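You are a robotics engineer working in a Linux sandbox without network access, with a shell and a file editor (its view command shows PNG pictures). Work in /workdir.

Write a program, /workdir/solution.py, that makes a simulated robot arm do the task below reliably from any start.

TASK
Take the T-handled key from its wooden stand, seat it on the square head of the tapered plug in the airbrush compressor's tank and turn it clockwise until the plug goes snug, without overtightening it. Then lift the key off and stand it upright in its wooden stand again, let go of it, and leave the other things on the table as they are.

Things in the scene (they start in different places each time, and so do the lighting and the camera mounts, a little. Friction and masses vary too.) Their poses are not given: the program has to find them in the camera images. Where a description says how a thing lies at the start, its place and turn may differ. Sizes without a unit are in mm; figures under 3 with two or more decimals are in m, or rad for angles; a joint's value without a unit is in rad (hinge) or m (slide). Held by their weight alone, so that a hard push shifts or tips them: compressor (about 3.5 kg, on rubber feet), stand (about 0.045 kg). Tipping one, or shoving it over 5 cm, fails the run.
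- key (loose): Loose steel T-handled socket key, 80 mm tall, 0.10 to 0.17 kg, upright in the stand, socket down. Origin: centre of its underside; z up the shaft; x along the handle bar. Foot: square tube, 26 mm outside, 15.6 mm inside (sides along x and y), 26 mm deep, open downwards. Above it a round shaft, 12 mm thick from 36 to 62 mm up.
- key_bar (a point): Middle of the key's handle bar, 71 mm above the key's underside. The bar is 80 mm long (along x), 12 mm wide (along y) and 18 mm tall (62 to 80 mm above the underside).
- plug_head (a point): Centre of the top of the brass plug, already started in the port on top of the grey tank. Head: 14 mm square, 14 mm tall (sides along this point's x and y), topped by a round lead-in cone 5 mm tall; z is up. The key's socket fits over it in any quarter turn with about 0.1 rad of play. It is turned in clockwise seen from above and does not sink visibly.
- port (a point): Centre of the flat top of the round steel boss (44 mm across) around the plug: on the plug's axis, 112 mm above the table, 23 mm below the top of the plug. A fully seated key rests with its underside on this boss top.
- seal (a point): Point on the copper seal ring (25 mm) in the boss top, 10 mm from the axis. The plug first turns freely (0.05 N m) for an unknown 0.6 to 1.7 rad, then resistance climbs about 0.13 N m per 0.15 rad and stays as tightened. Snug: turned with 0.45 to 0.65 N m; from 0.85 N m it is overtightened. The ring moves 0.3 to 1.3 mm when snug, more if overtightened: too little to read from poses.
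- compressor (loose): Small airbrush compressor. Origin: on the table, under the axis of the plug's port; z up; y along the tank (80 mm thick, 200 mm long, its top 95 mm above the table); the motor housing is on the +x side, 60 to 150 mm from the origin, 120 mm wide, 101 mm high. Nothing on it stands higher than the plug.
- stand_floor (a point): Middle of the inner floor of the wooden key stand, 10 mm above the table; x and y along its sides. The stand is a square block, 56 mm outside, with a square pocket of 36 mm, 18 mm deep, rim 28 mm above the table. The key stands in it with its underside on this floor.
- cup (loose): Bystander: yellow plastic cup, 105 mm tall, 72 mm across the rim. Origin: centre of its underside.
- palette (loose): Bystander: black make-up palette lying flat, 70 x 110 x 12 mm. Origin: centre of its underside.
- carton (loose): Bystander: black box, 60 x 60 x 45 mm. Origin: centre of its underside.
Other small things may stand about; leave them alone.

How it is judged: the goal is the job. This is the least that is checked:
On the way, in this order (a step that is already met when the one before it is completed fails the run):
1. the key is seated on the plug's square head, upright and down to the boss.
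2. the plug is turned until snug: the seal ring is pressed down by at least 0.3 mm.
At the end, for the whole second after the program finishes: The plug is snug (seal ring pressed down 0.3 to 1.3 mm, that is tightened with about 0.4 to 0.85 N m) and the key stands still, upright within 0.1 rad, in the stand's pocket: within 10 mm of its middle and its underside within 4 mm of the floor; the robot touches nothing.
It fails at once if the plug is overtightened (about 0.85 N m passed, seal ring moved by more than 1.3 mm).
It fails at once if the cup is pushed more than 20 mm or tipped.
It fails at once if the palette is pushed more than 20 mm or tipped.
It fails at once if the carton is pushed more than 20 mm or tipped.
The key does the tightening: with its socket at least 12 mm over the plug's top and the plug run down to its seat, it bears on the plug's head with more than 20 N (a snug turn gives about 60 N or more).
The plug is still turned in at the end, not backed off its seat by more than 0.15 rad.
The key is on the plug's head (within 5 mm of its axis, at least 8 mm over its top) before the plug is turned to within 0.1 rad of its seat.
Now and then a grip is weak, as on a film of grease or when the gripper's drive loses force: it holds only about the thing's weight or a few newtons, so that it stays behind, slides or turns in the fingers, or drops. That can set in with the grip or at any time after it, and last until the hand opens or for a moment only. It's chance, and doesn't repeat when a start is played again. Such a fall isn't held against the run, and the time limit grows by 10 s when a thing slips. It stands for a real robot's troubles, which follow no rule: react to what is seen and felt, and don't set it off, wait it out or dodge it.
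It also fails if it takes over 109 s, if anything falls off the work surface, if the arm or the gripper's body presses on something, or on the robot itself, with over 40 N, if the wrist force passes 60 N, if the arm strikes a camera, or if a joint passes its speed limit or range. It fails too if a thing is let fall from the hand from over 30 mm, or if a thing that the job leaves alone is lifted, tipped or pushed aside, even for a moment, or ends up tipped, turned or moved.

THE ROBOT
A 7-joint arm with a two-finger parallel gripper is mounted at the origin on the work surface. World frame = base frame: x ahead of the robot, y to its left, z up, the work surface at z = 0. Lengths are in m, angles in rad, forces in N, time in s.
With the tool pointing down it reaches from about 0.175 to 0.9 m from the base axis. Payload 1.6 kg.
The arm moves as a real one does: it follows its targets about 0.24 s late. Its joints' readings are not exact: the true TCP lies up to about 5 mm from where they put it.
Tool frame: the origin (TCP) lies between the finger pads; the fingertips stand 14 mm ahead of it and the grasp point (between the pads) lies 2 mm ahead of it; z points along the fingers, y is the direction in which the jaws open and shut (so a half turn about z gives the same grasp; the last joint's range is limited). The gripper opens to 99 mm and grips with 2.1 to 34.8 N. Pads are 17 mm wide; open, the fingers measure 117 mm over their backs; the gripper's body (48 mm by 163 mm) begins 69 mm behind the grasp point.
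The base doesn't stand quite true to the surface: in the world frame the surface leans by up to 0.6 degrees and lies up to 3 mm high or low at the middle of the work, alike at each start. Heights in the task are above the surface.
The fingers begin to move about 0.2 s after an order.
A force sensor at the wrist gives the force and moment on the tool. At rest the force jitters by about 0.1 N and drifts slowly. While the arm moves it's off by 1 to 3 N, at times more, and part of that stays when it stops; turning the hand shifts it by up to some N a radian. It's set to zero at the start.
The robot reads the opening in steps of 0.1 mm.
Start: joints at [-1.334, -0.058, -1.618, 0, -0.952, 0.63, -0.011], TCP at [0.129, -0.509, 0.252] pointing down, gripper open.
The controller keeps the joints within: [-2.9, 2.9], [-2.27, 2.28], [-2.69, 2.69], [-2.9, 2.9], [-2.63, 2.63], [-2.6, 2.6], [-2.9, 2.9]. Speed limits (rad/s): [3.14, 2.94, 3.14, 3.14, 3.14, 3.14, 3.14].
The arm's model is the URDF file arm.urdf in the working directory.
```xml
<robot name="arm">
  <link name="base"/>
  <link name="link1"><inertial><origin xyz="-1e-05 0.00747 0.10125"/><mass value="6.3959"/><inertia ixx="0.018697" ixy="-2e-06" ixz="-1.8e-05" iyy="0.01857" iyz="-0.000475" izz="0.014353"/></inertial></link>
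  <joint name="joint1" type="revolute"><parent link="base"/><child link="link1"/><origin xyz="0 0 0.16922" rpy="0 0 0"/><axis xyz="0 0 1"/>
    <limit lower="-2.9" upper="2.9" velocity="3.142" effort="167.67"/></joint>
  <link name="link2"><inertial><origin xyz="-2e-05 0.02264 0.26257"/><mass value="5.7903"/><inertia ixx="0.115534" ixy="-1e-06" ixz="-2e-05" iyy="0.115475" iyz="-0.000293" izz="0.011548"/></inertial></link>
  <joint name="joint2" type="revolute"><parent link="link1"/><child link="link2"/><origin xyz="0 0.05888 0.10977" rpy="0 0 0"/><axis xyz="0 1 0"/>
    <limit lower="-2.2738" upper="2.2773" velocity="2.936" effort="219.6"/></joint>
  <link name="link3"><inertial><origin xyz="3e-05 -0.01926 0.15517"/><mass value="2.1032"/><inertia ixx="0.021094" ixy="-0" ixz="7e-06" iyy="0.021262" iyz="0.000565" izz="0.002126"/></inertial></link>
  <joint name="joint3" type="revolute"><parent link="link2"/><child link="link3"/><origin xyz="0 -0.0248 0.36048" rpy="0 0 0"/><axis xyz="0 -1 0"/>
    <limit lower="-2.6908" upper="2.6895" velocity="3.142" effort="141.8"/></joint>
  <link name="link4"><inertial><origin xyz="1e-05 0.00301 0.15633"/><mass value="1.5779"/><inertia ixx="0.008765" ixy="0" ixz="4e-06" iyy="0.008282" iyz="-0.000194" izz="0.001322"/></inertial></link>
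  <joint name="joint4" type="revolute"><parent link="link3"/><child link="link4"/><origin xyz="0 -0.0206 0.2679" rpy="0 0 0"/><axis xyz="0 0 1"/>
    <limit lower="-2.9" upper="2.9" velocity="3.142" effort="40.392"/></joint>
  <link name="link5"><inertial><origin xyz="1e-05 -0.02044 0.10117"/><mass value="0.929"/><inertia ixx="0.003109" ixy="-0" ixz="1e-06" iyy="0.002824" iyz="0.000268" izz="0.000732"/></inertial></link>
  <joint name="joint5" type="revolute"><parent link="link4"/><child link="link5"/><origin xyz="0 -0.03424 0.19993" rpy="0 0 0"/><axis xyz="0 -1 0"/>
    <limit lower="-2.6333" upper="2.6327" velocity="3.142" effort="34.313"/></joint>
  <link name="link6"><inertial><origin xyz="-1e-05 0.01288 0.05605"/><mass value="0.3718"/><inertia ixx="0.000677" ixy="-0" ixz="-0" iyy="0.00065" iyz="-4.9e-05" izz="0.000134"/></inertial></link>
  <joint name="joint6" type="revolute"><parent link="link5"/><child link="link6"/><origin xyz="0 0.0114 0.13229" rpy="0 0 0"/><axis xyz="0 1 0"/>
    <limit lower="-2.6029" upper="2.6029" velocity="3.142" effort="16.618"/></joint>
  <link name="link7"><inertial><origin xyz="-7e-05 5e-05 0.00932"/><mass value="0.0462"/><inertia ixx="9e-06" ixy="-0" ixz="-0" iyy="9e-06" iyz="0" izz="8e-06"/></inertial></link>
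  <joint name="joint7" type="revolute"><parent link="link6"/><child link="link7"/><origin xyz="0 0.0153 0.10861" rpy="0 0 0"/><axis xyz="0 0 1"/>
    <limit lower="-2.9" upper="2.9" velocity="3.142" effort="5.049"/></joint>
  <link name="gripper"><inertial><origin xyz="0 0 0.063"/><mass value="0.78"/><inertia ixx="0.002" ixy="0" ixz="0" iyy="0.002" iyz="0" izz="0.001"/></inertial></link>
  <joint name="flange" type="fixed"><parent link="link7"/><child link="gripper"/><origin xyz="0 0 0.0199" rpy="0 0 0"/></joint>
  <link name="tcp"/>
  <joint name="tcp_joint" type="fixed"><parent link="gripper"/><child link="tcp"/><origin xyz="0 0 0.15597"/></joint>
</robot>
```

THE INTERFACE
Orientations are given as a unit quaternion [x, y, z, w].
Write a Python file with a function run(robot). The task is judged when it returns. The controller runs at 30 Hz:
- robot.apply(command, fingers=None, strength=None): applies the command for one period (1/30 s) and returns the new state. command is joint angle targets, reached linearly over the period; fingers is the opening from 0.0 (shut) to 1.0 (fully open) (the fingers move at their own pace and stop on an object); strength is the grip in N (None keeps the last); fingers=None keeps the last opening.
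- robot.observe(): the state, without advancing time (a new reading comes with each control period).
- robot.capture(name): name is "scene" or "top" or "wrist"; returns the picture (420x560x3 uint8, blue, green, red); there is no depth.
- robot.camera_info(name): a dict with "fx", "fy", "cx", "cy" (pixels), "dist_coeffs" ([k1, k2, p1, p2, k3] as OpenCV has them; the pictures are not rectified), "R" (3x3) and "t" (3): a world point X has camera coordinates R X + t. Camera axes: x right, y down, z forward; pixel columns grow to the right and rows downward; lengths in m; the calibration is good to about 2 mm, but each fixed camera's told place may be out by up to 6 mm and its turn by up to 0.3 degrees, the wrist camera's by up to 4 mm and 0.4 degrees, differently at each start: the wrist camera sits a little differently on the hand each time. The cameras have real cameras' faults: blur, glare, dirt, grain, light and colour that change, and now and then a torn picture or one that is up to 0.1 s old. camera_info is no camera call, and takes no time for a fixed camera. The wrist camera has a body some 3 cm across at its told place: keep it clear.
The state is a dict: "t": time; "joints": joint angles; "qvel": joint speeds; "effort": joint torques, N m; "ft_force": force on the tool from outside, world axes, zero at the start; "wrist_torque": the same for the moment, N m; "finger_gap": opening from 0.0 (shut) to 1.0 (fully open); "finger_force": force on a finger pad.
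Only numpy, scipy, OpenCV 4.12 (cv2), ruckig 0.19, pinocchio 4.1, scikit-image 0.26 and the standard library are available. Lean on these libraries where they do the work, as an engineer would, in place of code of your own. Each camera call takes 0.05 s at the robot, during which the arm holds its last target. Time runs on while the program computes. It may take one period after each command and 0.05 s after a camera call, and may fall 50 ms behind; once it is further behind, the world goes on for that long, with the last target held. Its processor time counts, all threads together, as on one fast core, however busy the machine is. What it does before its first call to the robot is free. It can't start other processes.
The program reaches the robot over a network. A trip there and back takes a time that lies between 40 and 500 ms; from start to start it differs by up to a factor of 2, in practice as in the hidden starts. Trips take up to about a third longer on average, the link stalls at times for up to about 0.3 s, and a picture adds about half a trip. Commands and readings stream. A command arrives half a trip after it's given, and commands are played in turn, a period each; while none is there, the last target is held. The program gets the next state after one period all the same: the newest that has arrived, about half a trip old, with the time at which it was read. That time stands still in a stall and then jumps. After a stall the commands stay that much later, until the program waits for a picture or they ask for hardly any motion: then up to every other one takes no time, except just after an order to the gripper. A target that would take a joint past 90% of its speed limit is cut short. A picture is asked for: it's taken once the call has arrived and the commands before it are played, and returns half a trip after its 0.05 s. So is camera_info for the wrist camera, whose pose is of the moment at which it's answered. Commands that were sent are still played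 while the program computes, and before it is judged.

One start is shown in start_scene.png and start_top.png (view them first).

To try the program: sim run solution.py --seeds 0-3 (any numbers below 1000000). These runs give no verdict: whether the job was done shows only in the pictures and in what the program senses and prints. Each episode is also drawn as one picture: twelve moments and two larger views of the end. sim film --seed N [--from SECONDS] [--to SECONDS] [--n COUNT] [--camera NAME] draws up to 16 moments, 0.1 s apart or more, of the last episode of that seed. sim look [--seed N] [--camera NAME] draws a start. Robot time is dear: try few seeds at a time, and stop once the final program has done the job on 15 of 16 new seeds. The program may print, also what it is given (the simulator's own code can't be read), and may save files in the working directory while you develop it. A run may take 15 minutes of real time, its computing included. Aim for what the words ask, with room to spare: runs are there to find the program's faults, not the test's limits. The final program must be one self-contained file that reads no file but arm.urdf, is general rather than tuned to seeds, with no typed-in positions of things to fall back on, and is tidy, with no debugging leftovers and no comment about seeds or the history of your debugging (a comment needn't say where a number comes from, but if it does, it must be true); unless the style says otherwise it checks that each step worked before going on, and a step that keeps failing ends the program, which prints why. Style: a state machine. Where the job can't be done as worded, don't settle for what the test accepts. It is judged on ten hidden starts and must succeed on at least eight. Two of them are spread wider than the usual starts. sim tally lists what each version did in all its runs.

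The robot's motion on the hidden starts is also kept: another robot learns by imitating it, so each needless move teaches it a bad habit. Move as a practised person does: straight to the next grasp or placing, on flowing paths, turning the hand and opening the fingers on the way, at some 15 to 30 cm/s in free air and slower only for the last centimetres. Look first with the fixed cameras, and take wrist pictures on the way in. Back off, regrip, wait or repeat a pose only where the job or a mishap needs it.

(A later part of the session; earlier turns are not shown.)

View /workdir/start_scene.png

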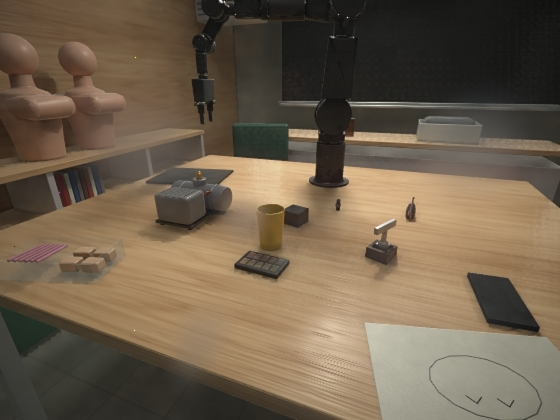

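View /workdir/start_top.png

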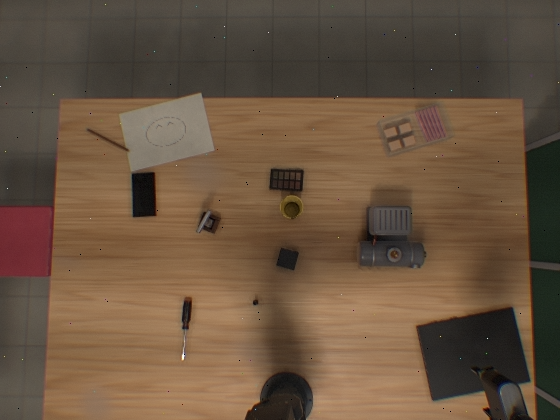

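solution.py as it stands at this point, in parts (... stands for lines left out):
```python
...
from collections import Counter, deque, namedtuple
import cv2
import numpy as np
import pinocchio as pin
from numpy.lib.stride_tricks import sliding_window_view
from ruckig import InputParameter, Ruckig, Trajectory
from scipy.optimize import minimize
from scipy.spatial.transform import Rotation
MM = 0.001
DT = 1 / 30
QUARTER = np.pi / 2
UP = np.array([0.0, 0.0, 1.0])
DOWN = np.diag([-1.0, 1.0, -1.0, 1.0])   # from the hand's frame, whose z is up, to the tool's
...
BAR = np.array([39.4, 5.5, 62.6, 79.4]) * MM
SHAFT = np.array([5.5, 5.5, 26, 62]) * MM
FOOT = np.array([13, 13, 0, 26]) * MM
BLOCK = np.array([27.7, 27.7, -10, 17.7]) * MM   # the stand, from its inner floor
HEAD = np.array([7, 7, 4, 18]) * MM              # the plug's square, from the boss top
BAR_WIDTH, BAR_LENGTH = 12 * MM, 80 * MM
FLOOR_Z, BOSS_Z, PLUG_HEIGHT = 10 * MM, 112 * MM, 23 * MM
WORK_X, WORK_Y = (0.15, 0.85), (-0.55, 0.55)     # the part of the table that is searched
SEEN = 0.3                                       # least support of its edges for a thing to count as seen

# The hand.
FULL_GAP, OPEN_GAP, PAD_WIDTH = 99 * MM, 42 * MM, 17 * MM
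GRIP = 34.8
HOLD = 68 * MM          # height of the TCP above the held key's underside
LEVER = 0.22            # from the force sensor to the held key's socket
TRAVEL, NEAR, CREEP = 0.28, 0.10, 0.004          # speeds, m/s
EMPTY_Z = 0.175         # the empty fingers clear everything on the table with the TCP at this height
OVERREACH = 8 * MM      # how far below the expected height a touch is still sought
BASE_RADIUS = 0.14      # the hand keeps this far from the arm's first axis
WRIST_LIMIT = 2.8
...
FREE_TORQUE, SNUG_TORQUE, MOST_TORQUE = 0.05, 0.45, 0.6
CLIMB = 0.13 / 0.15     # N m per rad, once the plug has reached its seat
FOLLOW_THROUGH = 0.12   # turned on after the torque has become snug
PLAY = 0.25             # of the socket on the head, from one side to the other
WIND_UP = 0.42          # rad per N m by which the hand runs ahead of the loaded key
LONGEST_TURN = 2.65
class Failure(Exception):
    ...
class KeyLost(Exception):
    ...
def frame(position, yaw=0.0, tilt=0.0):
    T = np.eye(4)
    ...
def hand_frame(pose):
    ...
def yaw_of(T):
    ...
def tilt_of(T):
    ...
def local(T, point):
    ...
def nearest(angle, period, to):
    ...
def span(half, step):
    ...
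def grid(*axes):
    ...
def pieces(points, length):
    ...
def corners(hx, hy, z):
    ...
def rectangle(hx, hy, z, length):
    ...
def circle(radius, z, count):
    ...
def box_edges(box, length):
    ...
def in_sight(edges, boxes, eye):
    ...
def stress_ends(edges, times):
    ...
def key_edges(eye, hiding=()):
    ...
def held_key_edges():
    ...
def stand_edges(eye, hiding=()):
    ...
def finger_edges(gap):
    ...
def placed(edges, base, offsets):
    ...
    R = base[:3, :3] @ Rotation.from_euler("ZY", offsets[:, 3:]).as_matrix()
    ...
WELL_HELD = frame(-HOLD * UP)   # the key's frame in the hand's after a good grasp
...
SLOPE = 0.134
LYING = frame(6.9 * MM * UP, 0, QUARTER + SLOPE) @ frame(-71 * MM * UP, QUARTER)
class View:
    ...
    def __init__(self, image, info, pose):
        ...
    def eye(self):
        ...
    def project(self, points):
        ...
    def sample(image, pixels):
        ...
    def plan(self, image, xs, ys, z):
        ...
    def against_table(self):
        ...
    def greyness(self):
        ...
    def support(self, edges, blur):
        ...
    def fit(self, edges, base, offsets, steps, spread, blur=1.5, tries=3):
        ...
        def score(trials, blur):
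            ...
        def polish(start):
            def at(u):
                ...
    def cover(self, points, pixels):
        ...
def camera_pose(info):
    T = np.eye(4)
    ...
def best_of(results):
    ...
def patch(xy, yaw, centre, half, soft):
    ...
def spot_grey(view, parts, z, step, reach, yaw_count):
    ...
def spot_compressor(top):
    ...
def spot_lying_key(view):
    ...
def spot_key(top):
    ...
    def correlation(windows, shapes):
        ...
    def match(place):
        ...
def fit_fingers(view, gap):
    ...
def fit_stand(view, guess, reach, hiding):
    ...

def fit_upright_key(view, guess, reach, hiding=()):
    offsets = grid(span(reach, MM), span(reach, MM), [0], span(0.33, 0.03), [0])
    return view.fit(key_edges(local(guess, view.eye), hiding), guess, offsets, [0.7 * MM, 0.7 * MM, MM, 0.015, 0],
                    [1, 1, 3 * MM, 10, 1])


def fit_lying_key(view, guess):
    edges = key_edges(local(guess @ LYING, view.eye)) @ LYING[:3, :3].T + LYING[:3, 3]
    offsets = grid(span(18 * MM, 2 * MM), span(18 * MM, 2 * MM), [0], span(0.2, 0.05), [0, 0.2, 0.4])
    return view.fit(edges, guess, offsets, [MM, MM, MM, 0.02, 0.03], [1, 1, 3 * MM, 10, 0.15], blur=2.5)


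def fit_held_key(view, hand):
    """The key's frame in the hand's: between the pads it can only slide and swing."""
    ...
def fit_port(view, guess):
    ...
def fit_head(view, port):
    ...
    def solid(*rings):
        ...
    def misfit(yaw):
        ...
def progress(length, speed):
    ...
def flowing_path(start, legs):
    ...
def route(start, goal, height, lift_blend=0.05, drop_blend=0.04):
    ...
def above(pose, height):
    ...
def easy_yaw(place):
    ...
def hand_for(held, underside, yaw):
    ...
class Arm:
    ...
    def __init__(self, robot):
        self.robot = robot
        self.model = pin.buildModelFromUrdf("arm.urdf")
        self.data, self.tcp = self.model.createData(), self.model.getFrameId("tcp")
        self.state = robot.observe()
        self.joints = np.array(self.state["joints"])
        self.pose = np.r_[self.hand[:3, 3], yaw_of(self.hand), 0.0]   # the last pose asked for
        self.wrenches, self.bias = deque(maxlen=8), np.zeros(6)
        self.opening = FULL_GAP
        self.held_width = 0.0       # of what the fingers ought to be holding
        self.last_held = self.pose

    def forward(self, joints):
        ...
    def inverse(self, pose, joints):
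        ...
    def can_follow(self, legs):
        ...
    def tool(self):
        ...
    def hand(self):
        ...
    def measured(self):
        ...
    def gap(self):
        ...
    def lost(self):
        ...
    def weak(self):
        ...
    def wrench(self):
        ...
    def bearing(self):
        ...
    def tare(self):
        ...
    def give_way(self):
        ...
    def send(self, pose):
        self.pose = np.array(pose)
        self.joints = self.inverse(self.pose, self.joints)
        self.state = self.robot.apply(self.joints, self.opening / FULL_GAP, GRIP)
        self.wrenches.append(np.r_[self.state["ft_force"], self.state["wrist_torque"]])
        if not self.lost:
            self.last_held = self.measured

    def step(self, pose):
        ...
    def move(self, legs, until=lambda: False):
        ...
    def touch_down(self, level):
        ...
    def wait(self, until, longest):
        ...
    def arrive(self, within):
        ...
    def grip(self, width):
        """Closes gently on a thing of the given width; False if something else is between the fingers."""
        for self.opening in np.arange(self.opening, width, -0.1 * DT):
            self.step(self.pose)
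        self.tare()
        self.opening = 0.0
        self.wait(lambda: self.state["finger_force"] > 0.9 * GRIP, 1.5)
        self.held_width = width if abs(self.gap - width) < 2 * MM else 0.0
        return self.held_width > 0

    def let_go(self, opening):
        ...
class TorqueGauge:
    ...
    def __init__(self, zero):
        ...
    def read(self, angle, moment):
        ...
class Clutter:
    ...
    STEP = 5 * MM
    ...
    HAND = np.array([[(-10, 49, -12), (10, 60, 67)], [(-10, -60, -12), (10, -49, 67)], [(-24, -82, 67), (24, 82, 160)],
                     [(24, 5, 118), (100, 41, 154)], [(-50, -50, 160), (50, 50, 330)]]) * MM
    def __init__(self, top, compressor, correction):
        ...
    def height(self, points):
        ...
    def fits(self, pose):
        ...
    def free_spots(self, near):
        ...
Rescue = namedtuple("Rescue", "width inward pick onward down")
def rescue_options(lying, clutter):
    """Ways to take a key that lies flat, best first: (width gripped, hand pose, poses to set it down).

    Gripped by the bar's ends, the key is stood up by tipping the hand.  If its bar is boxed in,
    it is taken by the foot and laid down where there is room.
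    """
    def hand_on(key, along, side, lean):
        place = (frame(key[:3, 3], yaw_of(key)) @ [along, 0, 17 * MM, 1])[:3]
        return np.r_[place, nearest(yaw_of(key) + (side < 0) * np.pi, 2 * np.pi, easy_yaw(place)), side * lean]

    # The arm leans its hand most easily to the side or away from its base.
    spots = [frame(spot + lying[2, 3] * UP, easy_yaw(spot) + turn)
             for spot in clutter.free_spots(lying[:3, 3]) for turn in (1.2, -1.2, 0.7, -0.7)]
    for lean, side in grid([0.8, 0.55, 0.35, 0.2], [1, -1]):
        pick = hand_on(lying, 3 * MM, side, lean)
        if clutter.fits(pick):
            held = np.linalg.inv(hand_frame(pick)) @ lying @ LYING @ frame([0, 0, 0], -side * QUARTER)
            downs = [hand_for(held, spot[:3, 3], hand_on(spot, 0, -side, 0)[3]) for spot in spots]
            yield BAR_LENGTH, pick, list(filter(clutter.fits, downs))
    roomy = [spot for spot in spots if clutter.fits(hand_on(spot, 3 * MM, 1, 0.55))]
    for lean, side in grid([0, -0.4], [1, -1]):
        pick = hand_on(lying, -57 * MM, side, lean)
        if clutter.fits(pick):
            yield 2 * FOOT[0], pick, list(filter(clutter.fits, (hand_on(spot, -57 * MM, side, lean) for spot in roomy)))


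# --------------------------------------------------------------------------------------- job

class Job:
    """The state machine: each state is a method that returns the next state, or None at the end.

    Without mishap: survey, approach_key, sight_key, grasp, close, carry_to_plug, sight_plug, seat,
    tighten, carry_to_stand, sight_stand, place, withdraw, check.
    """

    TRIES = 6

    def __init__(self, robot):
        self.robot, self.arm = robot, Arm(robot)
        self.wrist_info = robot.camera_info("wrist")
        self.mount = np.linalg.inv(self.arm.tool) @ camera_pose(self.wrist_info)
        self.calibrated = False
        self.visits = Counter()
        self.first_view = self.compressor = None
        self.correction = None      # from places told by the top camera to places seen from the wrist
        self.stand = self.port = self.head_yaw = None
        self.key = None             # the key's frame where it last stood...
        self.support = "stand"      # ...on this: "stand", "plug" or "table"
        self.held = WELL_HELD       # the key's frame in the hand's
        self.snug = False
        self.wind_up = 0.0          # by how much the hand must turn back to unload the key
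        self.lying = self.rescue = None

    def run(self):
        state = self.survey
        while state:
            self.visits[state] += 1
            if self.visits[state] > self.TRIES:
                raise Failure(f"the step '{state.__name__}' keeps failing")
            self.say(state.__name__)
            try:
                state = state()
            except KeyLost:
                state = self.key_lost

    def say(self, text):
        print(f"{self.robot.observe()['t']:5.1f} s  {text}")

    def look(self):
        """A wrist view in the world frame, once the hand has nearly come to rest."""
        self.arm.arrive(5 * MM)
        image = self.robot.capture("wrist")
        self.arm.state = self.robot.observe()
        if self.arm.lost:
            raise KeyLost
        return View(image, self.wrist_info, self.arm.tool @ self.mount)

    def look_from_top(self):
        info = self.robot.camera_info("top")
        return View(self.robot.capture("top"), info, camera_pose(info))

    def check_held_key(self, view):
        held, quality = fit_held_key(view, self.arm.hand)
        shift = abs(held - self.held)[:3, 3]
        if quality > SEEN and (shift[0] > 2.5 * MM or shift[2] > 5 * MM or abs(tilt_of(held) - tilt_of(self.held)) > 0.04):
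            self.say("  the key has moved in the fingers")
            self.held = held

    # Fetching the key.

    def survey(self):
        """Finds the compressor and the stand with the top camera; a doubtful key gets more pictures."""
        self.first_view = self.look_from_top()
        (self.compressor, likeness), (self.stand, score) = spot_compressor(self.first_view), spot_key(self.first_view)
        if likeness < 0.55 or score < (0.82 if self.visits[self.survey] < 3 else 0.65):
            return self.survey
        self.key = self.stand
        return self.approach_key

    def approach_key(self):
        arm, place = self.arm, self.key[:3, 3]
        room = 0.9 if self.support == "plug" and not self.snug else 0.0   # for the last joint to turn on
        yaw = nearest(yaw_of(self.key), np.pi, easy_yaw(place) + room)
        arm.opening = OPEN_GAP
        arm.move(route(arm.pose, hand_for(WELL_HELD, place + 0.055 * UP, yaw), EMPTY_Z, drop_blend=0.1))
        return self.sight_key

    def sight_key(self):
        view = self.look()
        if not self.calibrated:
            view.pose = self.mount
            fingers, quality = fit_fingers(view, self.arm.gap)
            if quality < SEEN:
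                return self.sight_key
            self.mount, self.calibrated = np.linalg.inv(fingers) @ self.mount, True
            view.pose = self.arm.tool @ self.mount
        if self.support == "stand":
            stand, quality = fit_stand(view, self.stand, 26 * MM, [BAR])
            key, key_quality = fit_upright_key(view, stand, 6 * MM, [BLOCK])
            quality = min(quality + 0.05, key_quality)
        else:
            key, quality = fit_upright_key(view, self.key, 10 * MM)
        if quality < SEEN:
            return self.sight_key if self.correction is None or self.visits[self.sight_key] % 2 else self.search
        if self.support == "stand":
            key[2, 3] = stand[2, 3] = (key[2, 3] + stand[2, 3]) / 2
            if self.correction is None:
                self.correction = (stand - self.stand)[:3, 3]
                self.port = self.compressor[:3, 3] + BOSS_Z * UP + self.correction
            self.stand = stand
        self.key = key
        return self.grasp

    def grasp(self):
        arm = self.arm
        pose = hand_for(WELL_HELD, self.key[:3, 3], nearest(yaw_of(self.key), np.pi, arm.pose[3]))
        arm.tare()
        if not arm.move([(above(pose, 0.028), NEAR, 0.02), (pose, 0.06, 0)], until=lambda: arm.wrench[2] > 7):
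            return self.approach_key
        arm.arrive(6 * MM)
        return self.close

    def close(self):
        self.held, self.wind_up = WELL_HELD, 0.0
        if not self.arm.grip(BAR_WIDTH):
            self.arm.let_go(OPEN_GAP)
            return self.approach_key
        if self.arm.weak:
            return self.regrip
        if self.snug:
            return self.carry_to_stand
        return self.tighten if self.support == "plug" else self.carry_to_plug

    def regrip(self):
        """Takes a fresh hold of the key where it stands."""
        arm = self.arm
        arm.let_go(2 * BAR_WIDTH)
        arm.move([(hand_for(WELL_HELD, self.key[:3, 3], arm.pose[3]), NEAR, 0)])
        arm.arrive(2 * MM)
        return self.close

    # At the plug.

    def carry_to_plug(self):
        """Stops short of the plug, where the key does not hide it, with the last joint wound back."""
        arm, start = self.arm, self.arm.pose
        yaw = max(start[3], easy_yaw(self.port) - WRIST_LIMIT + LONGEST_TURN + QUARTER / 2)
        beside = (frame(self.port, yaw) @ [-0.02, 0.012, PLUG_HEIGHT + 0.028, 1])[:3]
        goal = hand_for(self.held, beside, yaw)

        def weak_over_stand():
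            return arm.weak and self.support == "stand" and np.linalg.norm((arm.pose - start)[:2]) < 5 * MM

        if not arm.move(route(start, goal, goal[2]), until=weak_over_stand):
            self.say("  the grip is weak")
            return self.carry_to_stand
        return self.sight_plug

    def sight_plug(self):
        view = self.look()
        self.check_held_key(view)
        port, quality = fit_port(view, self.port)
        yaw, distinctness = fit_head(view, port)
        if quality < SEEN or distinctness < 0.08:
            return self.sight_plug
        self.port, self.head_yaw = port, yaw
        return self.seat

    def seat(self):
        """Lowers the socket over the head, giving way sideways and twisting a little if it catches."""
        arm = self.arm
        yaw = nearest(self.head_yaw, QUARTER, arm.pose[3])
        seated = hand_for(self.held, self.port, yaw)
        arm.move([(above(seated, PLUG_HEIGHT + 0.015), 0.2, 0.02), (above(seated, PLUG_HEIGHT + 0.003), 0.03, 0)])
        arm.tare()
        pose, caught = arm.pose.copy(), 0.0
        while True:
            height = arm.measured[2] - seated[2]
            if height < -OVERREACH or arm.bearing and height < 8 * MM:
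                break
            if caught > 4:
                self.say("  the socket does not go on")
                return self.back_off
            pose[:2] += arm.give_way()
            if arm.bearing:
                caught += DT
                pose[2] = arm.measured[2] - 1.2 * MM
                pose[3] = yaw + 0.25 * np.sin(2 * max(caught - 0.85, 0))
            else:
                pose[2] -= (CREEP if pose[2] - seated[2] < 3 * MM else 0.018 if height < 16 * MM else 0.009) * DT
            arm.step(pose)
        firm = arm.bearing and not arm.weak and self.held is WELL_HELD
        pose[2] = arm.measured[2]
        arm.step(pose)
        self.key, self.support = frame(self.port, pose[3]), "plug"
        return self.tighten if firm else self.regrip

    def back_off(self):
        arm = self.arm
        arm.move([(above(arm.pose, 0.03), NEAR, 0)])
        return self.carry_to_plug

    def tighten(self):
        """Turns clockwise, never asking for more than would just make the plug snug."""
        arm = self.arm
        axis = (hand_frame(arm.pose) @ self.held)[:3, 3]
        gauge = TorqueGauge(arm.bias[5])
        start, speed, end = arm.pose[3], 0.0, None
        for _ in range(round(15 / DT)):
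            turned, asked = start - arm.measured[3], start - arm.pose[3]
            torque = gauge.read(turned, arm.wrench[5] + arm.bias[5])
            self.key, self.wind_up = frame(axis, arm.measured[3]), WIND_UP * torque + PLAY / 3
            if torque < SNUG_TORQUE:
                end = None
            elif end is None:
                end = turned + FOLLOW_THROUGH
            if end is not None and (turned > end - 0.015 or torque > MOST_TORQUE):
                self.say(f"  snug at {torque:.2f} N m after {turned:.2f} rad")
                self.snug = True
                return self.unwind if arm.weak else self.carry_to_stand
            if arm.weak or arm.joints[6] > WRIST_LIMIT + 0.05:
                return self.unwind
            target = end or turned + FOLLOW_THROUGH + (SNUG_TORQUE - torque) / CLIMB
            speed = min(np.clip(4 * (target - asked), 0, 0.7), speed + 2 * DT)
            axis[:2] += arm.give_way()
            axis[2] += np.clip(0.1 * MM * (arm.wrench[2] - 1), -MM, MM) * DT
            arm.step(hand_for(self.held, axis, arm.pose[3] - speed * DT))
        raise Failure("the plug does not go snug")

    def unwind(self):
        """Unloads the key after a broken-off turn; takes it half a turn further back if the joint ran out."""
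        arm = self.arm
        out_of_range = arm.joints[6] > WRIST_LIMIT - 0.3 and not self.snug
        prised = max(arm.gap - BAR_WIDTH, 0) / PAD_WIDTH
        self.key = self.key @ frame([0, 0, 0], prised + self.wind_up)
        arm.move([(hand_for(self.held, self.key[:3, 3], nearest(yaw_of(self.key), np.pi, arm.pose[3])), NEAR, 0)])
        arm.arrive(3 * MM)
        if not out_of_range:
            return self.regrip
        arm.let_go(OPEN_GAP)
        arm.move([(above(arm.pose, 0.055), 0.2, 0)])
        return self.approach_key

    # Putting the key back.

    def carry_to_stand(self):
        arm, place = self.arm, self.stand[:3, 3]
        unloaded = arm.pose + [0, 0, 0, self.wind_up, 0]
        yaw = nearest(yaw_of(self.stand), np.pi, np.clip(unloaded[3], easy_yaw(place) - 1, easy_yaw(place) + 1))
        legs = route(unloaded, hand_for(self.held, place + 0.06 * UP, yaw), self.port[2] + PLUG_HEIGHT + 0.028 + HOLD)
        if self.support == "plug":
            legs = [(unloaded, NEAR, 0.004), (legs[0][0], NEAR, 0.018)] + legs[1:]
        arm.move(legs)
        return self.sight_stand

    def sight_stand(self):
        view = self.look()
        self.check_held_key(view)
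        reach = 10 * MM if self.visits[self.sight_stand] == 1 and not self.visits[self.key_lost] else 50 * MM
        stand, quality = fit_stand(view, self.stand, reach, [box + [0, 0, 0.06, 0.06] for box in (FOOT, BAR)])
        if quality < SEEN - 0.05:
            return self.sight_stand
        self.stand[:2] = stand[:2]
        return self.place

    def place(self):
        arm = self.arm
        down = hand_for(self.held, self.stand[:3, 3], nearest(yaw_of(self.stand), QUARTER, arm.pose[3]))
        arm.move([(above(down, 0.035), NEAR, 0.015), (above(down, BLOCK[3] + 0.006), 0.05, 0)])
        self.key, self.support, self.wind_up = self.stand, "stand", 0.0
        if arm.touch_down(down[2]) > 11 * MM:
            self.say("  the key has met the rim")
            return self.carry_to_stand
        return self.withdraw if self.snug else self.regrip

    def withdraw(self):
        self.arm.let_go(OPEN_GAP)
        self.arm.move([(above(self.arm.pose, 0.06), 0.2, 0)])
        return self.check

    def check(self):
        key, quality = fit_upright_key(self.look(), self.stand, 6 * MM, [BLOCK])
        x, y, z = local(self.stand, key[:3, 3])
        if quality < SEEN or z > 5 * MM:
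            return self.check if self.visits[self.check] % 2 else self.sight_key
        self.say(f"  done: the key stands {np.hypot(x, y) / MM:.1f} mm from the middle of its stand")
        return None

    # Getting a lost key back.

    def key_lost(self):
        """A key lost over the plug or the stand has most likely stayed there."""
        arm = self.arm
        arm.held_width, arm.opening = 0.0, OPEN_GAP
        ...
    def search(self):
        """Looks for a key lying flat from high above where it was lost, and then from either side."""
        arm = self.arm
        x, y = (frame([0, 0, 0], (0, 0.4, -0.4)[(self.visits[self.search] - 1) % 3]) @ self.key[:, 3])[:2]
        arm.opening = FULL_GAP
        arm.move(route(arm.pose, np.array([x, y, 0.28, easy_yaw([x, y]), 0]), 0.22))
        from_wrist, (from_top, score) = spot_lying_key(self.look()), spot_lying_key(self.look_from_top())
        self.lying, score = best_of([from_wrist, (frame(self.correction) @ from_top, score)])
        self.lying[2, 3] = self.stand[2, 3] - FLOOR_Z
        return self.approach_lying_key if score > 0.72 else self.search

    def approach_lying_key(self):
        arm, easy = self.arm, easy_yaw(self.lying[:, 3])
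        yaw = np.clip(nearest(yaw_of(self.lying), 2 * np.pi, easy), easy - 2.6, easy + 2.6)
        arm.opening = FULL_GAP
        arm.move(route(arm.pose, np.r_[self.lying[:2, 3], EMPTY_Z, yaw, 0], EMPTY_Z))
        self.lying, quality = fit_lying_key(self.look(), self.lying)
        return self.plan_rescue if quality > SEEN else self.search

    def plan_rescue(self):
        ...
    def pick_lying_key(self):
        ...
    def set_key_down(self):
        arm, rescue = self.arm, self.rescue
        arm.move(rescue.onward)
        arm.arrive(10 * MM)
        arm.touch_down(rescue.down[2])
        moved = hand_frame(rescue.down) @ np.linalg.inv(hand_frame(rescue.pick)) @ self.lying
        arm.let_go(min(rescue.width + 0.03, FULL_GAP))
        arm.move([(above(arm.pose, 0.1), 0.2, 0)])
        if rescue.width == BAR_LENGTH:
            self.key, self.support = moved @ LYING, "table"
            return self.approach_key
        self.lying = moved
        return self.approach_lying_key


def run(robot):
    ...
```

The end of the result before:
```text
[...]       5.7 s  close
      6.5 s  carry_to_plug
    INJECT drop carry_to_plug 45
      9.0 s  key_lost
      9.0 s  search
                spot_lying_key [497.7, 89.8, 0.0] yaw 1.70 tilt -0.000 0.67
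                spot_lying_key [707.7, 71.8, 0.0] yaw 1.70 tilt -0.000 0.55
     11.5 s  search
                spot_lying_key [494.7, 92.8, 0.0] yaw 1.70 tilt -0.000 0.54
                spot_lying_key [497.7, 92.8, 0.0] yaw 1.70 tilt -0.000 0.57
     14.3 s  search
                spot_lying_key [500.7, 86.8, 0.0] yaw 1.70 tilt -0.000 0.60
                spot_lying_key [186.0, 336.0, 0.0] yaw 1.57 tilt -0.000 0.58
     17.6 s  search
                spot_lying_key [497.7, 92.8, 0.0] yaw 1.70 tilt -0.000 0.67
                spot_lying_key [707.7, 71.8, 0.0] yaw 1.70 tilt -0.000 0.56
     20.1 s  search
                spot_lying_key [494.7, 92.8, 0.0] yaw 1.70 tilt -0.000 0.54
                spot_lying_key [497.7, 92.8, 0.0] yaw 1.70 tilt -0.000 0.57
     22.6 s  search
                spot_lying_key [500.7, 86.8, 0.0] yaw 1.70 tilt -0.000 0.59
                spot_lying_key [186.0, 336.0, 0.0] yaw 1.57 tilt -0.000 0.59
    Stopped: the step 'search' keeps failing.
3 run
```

```bash
cd /workdir; sim film --seed 32 --from 27 --to 38 --n 16 --camera scene; sim film --seed 32 --from 27 --to 38 --n 16 --camera wrist; python3 - <<'E'
import pickle,cv2,numpy as np
T=[]
for f,names in (('f_s33',['search']),('f_s32',['sight_key','approach_lying_key']),('e_s18',['sight_key','sight_plug','sight_stand','check'])):
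    P=[p for p in pickle.load(open(f'/workdir/data/{f}.pkl','rb'))['pics'] if p['name'] in names]
    T+=[p['im'] for p in (P[:2] if f=='f_s33' else P[3:] if f=='f_s32' else P)]
T+=[T[0]*0]*(-len(T)%4)
cv2.imwrite('/workdir/data/m.png',np.vstack([np.hstack(T[i:i+4]) for i in range(0,len(T),4)]))
E
```

View /workdir/data/m.png

```text
picture: /workdir/pics/part_0_32.png
picture: /workdir/pics/part_1_32.png
```

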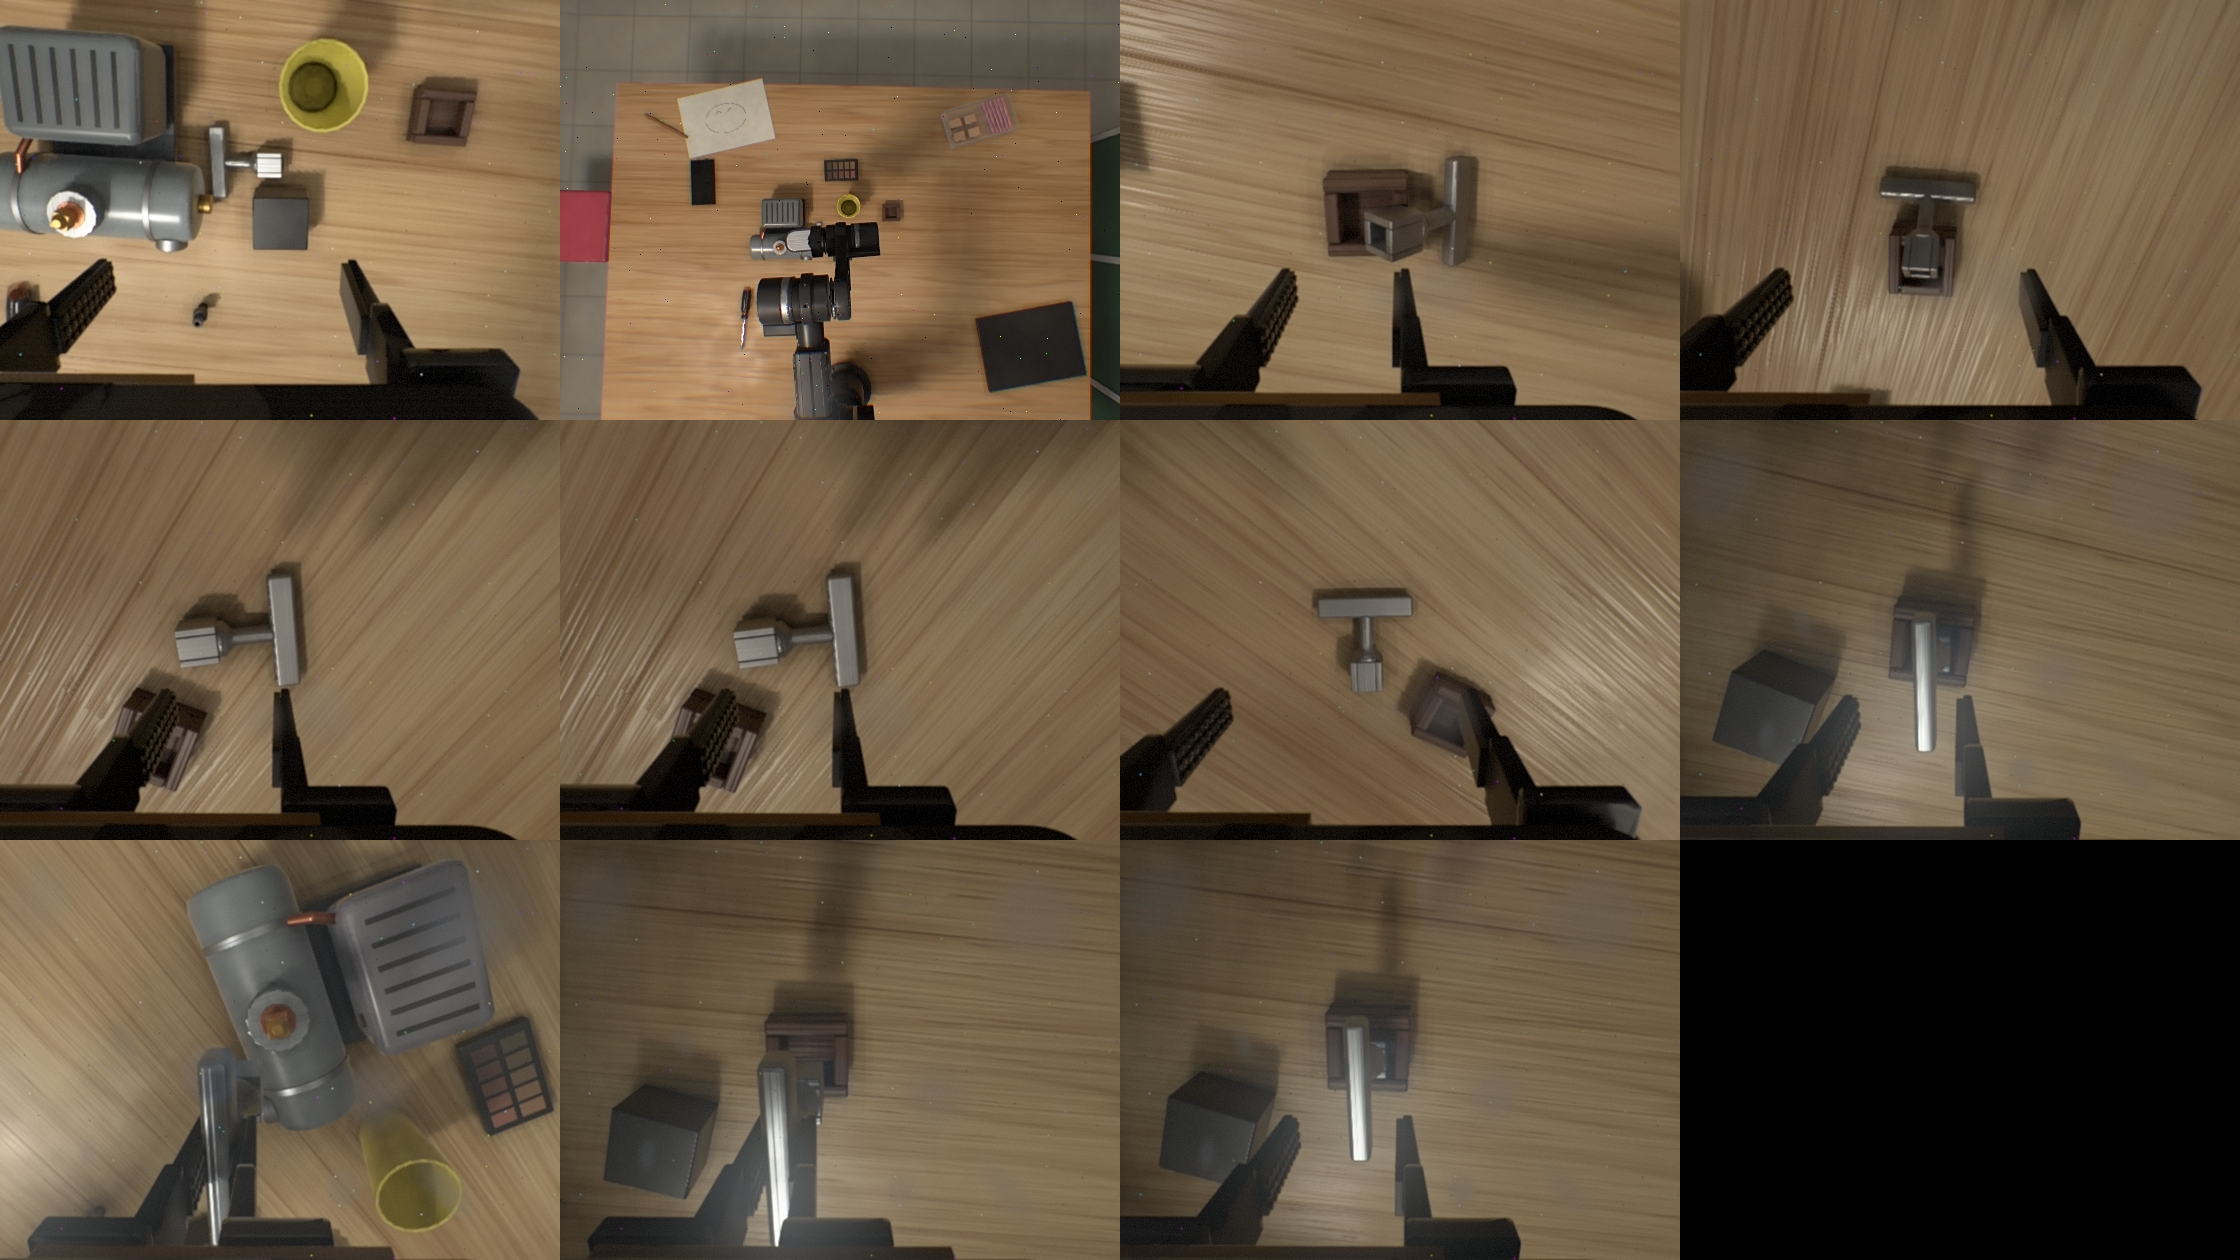

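```bash
cd /workdir; python3 - <<'E'
s=open('solution.py').read()
def rep(a,b,n=1):
    global s
    assert s.count(a)>=1,a
    s=s.replace(a,b)
rep("SEEN = 0.3                                       # least support of its edges for a thing to count as seen","SEEN = 0.2                                       # least support of its edges for a thing to count as seen")
rep('''[0.7 * MM, 0.7 * MM, MM, 0.015, 0],
                    [1, 1, 3 * MM, 10, 1])''','''[0.7 * MM, 0.7 * MM, 0, 0.015, 0],
                    [1, 1, 1, 10, 1])''')
rep('''span(0.2, 0.05), [0, 0.2, 0.4])
    return view.fit(edges, guess, offsets, [MM, MM, MM, 0.02, 0.03], [1, 1, 3 * MM, 10, 0.15], blur=2.5)''','''span(0.2, 0.05), np.arange(0, 0.8, 0.15))
    return view.fit(edges, guess, offsets, [MM, MM, 0, 0.02, 0.04], [1, 1, 1, 10, 0.4], blur=2.5, tries=5)''')
rep('''def fit_lying_key(view, guess):
''','''def fit_lying_key(view, guess):
    """The frame of a key that lies on its bar; it is tilted if the foot rests on something."""
''')
rep("        self.last_held = self.pose\n","        self.last_held = self.pose\n        self.was_weak = False       # at any time during this hold\n")
rep('''        if not self.lost:
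            self.last_held = self.measured
''','''        if not self.lost:
            self.last_held = self.measured
        self.was_weak |= self.weak
''')
rep('''        self.held_width = width if abs(self.gap - width) < 2 * MM else 0.0
''','''        self.held_width, self.was_weak = (width if abs(self.gap - width) < 2 * MM else 0.0), False
''')
rep('''    TRIES = 6
''','''    MOST_VISITS, MOST_REPEATS = 8, 3    # of one state in all, and in a row
''')
rep("        self.visits = Counter()\n","        self.visits, self.repeats = Counter(), 0\n        self.clearly = SEEN         # the support that the key's edges must have, in this light\n")
rep('''            if self.visits[state] > self.TRIES:
''','''            if self.visits[state] > self.MOST_VISITS or self.repeats > self.MOST_REPEATS:
''')
rep('''                state = state()
            except KeyLost:
                state = self.key_lost
''','''                following = state()
            except KeyLost:
                following = self.key_lost
            state, self.repeats = following, self.repeats + 1 if following == state else 0
''')
a=s.index("    def check_held_key"); b=s.index("    # Fetching the key.")
s=s[:a]+'''    def check_held_key(self, view):
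        """Notes a slip of the key in the fingers; a small one is believed only if the grip felt weak."""
        held, quality = fit_held_key(view, self.arm.hand)
        slip = np.r_[(held - self.held)[[0, 2], 3], tilt_of(held) - tilt_of(self.held)]
        if quality > SEEN and np.any(abs(slip) > np.array([4 * MM, 8 * MM, 0.08]) / (2 if self.arm.was_weak else 1)):
            self.say("  the key has moved in the fingers")
            self.held = held

'''+s[b:]
rep("(0.82 if self.visits[self.survey] < 3 else 0.65)","(0.82 if self.repeats < 2 else 0.65)")
a=s.index('''        if self.support == "stand":
            stand, quality = fit_stand(view, self.stand, 26'''); b=s.index("    def grasp(self)")
s=s[:a]+'''        if self.support == "stand":
            stand, stand_quality = fit_stand(view, self.stand, 26 * MM, [BAR])
            key, quality = fit_upright_key(view, stand, 6 * MM, [BLOCK])
            quality *= stand_quality > SEEN
        else:
            stand, (key, quality) = self.stand, fit_upright_key(view, self.key, 10 * MM)
        if quality < self.clearly:
            return self.sight_key if not self.repeats else self.survey if self.correction is None else self.search
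        if self.correction is None:
            self.correction, self.clearly = (stand - self.stand)[:3, 3], 0.7 * quality
            self.port = self.compressor[:3, 3] + BOSS_Z * UP + self.correction
        self.stand, self.key = stand, key
        return self.grasp

'''+s[b:]
rep('''        if quality < SEEN or distinctness < 0.08:
            return self.sight_plug
        self.port, self.head_yaw = port, yaw
        return self.seat
''','''        if quality < SEEN:
            return self.sight_plug
        self.port, self.head_yaw = port, yaw
        key, outline = self.arm.hand @ self.held, circle(10 * MM, HEAD[3], 12) + port
        if len(in_sight(local(key, outline), [BAR, SHAFT, FOOT], local(key, view.eye))) < len(outline) - 2:
            return self.carry_to_plug
        return self.seat if distinctness > 0.08 or self.repeats > 1 else self.sight_plug
''')
rep("arm.bearing and height < 8 * MM","arm.bearing and height < 11 * MM")
rep("if quality < SEEN - 0.05:","if quality < SEEN:")
rep("reach = 10 * MM if self.visits[self.sight_stand] == 1 and not self.visits[self.key_lost] else 50 * MM","reach = 50 * MM if self.repeats or self.visits[self.search] else 12 * MM")
a=s.index("        key, quality = fit_upright_key(self.look(), self.stand"); b=s.index("    # Getting a lost key back.")
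s=s[:a]+'''        key, quality = fit_upright_key(self.look(), self.stand, 6 * MM, [BLOCK])
        if quality < self.clearly:
            return self.search if self.repeats > 1 else self.check
        self.say(f"  done: the key stands {np.linalg.norm((key - self.stand)[:2, 3]) / MM:.1f} mm from the middle of its stand")
        return None

'''+s[b:]
rep("(0, 0.4, -0.4)[(self.visits[self.search] - 1) % 3]","(0, 0.4, -0.4)[self.repeats]")
rep('''        return self.approach_lying_key if score > 0.72 else self.search
''','''        if score > 0.72:
            return self.approach_lying_key
        if self.repeats == 2:
            raise Failure("the key is lost, and does not lie flat on the open table")
        return self.search
''')
rep("return self.plan_rescue if quality > SEEN else self.search","return self.plan_rescue if quality > self.clearly else self.search")
rep('''            self.key, self.support = moved @ LYING, "table"
''','''            self.key, self.support = moved @ LYING, "table"
''')
open('solution.py','w').write(s)
E
cat > dev/t6.py <<'E'
import sys; sys.path.insert(0,'.'); sys.path.insert(0,'dev')
from solution import *
import pickle,glob,time
np.set_printoptions(precision=1,suppress=True)
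for f in ('f_s31','f_s32'):
    D=pickle.load(open(f'data/{f}.pkl','rb'))
    for p in D['pics']:
        if p['name']=='approach_lying_key':
            v=View(p['im'],D['wrist_info'],p['T']@p['vars']['mount']); g=frame(p['vars']['lying'][:3,3],yaw_of(p['vars']['lying'])); g[2,3]=-0.0075; t0=time.time()
            L,q=fit_lying_key(v,g); print(f,L[:3,3]*1000,'%.2f %.2f q %.2f'%(yaw_of(L),tilt_of(L),q),time.time()-t0)
for f in sorted(glob.glob('data/[abef]_s*')):
    D=pickle.load(open(f,'rb')); P=D['pics']; out=[]
    i=[k for k,p in enumerate(P) if p['name']=='sight_key'][0]; M=P[-1]['vars']['mount']; p=P[i]
    v=View(p['im'],D['wrist_info'],p['T']@M); st,sq=fit_stand(v,p['vars']['stand'],.026,[BAR]); k,q=fit_upright_key(v,st,.006,[BLOCK])
    for p in P[-1:]:
        if p['name'] in('check','release'):
            v=View(p['im'],D['wrist_info'],p['T']@M); k2,q2=fit_upright_key(v,p['vars']['stand'],.006,[BLOCK]); out.append(round(q2/q,2))
    print(f,'%.2f %.2f'%(sq,q),local(st,k[:3,3])*1000,st[2,3]*1000//0.1/10,out)
E
python3 dev/t6.py
```

```text
f_s31 [ 422.5 -118.8   -7.5] 2.77 0.20 q 0.48 0.5757498741149902
f_s31 [ 495.8 -156.1   -7.5] -1.54 0.03 q 0.49 0.30420494079589844
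f_s32 [ 451.3 -251.9   -7.5] -1.40 0.27 q 0.45 0.30630993843078613
f_s32 [ 412.1 -310.1   -7.5] -2.45 0.06 q 0.45 0.3100740909576416
data/a_s5.pkl 0.52 0.55 [ 2.8 -0.1  0. ] 1.8 [np.float64(0.98)]
data/a_s6.pkl 0.39 0.45 [-1.7 -1.5  0. ] 6.2 [np.float64(1.0)]
data/a_s7.pkl 0.51 0.47 [ 0.1 -1.2  0. ] 4.6 [np.float64(1.02)]
data/a_s8.pkl 0.59 0.58 [-0.1 -0.9  0. ] 5.3 [np.float64(1.02)]
data/b_s10.pkl 0.59 0.56 [1.8 0.7 0. ] 2.4 [np.float64(1.01)]
data/b_s11.pkl 0.47 0.57 [ 0.3 -0.2  0. ] 5.0 [np.float64(1.03)]
data/b_s12.pkl 0.42 0.48 [ 1.4 -3.1  0. ] 3.9 []
data/b_s13.pkl 0.44 0.55 [ 1.7 -1.5  0. ] 5.1 []
data/b_s14.pkl 0.49 0.53 [-0.4  0.2  0. ] 3.8 [np.float64(0.99)]
data/b_s15.pkl 0.58 0.51 [1.6 1.1 0. ] 4.2 [np.float64(1.01)]
data/b_s16.pkl 0.54 0.54 [ 0.6 -0.7  0. ] 3.8 [np.float64(0.99)]
data/b_s17.pkl 0.38 0.48 [-4.4 -1.3  0. ] 8.3 [np.float64(1.03)]
data/b_s18.pkl 0.35 0.36 [-1. -2.  0.] 4.7 []
data/b_s19.pkl 0.48 0.50 [1.1 1.9 0. ] 2.0 [np.float64(0.98)]
data/b_s20.pkl 0.52 0.52 [0.3 0.6 0. ] 3.5 [np.float64(0.88)]
data/b_s9.pkl 0.51 0.49 [-0.4 -0.3  0. ] 2.5 [np.float64(0.93)]
data/e_s17.pkl 0.46 0.50 [-2.  -1.3  0. ] 4.8 [np.float64(1.01)]
data/e_s18.pkl 0.32 0.35 [-1.1 -2.1  0. ] 4.1 [np.float64(1.04)]
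data/f_s31.pkl 0.51 0.54 [-0.9  0.7  0. ] 3.0 [np.float64(1.0)]
data/f_s32.pkl 0.50 0.50 [-5.3 -0.7  0. ] 4.1 []
data/f_s33.pkl 0.46 0.53 [-0.2 -1.9  0. ] 4.0 []
```

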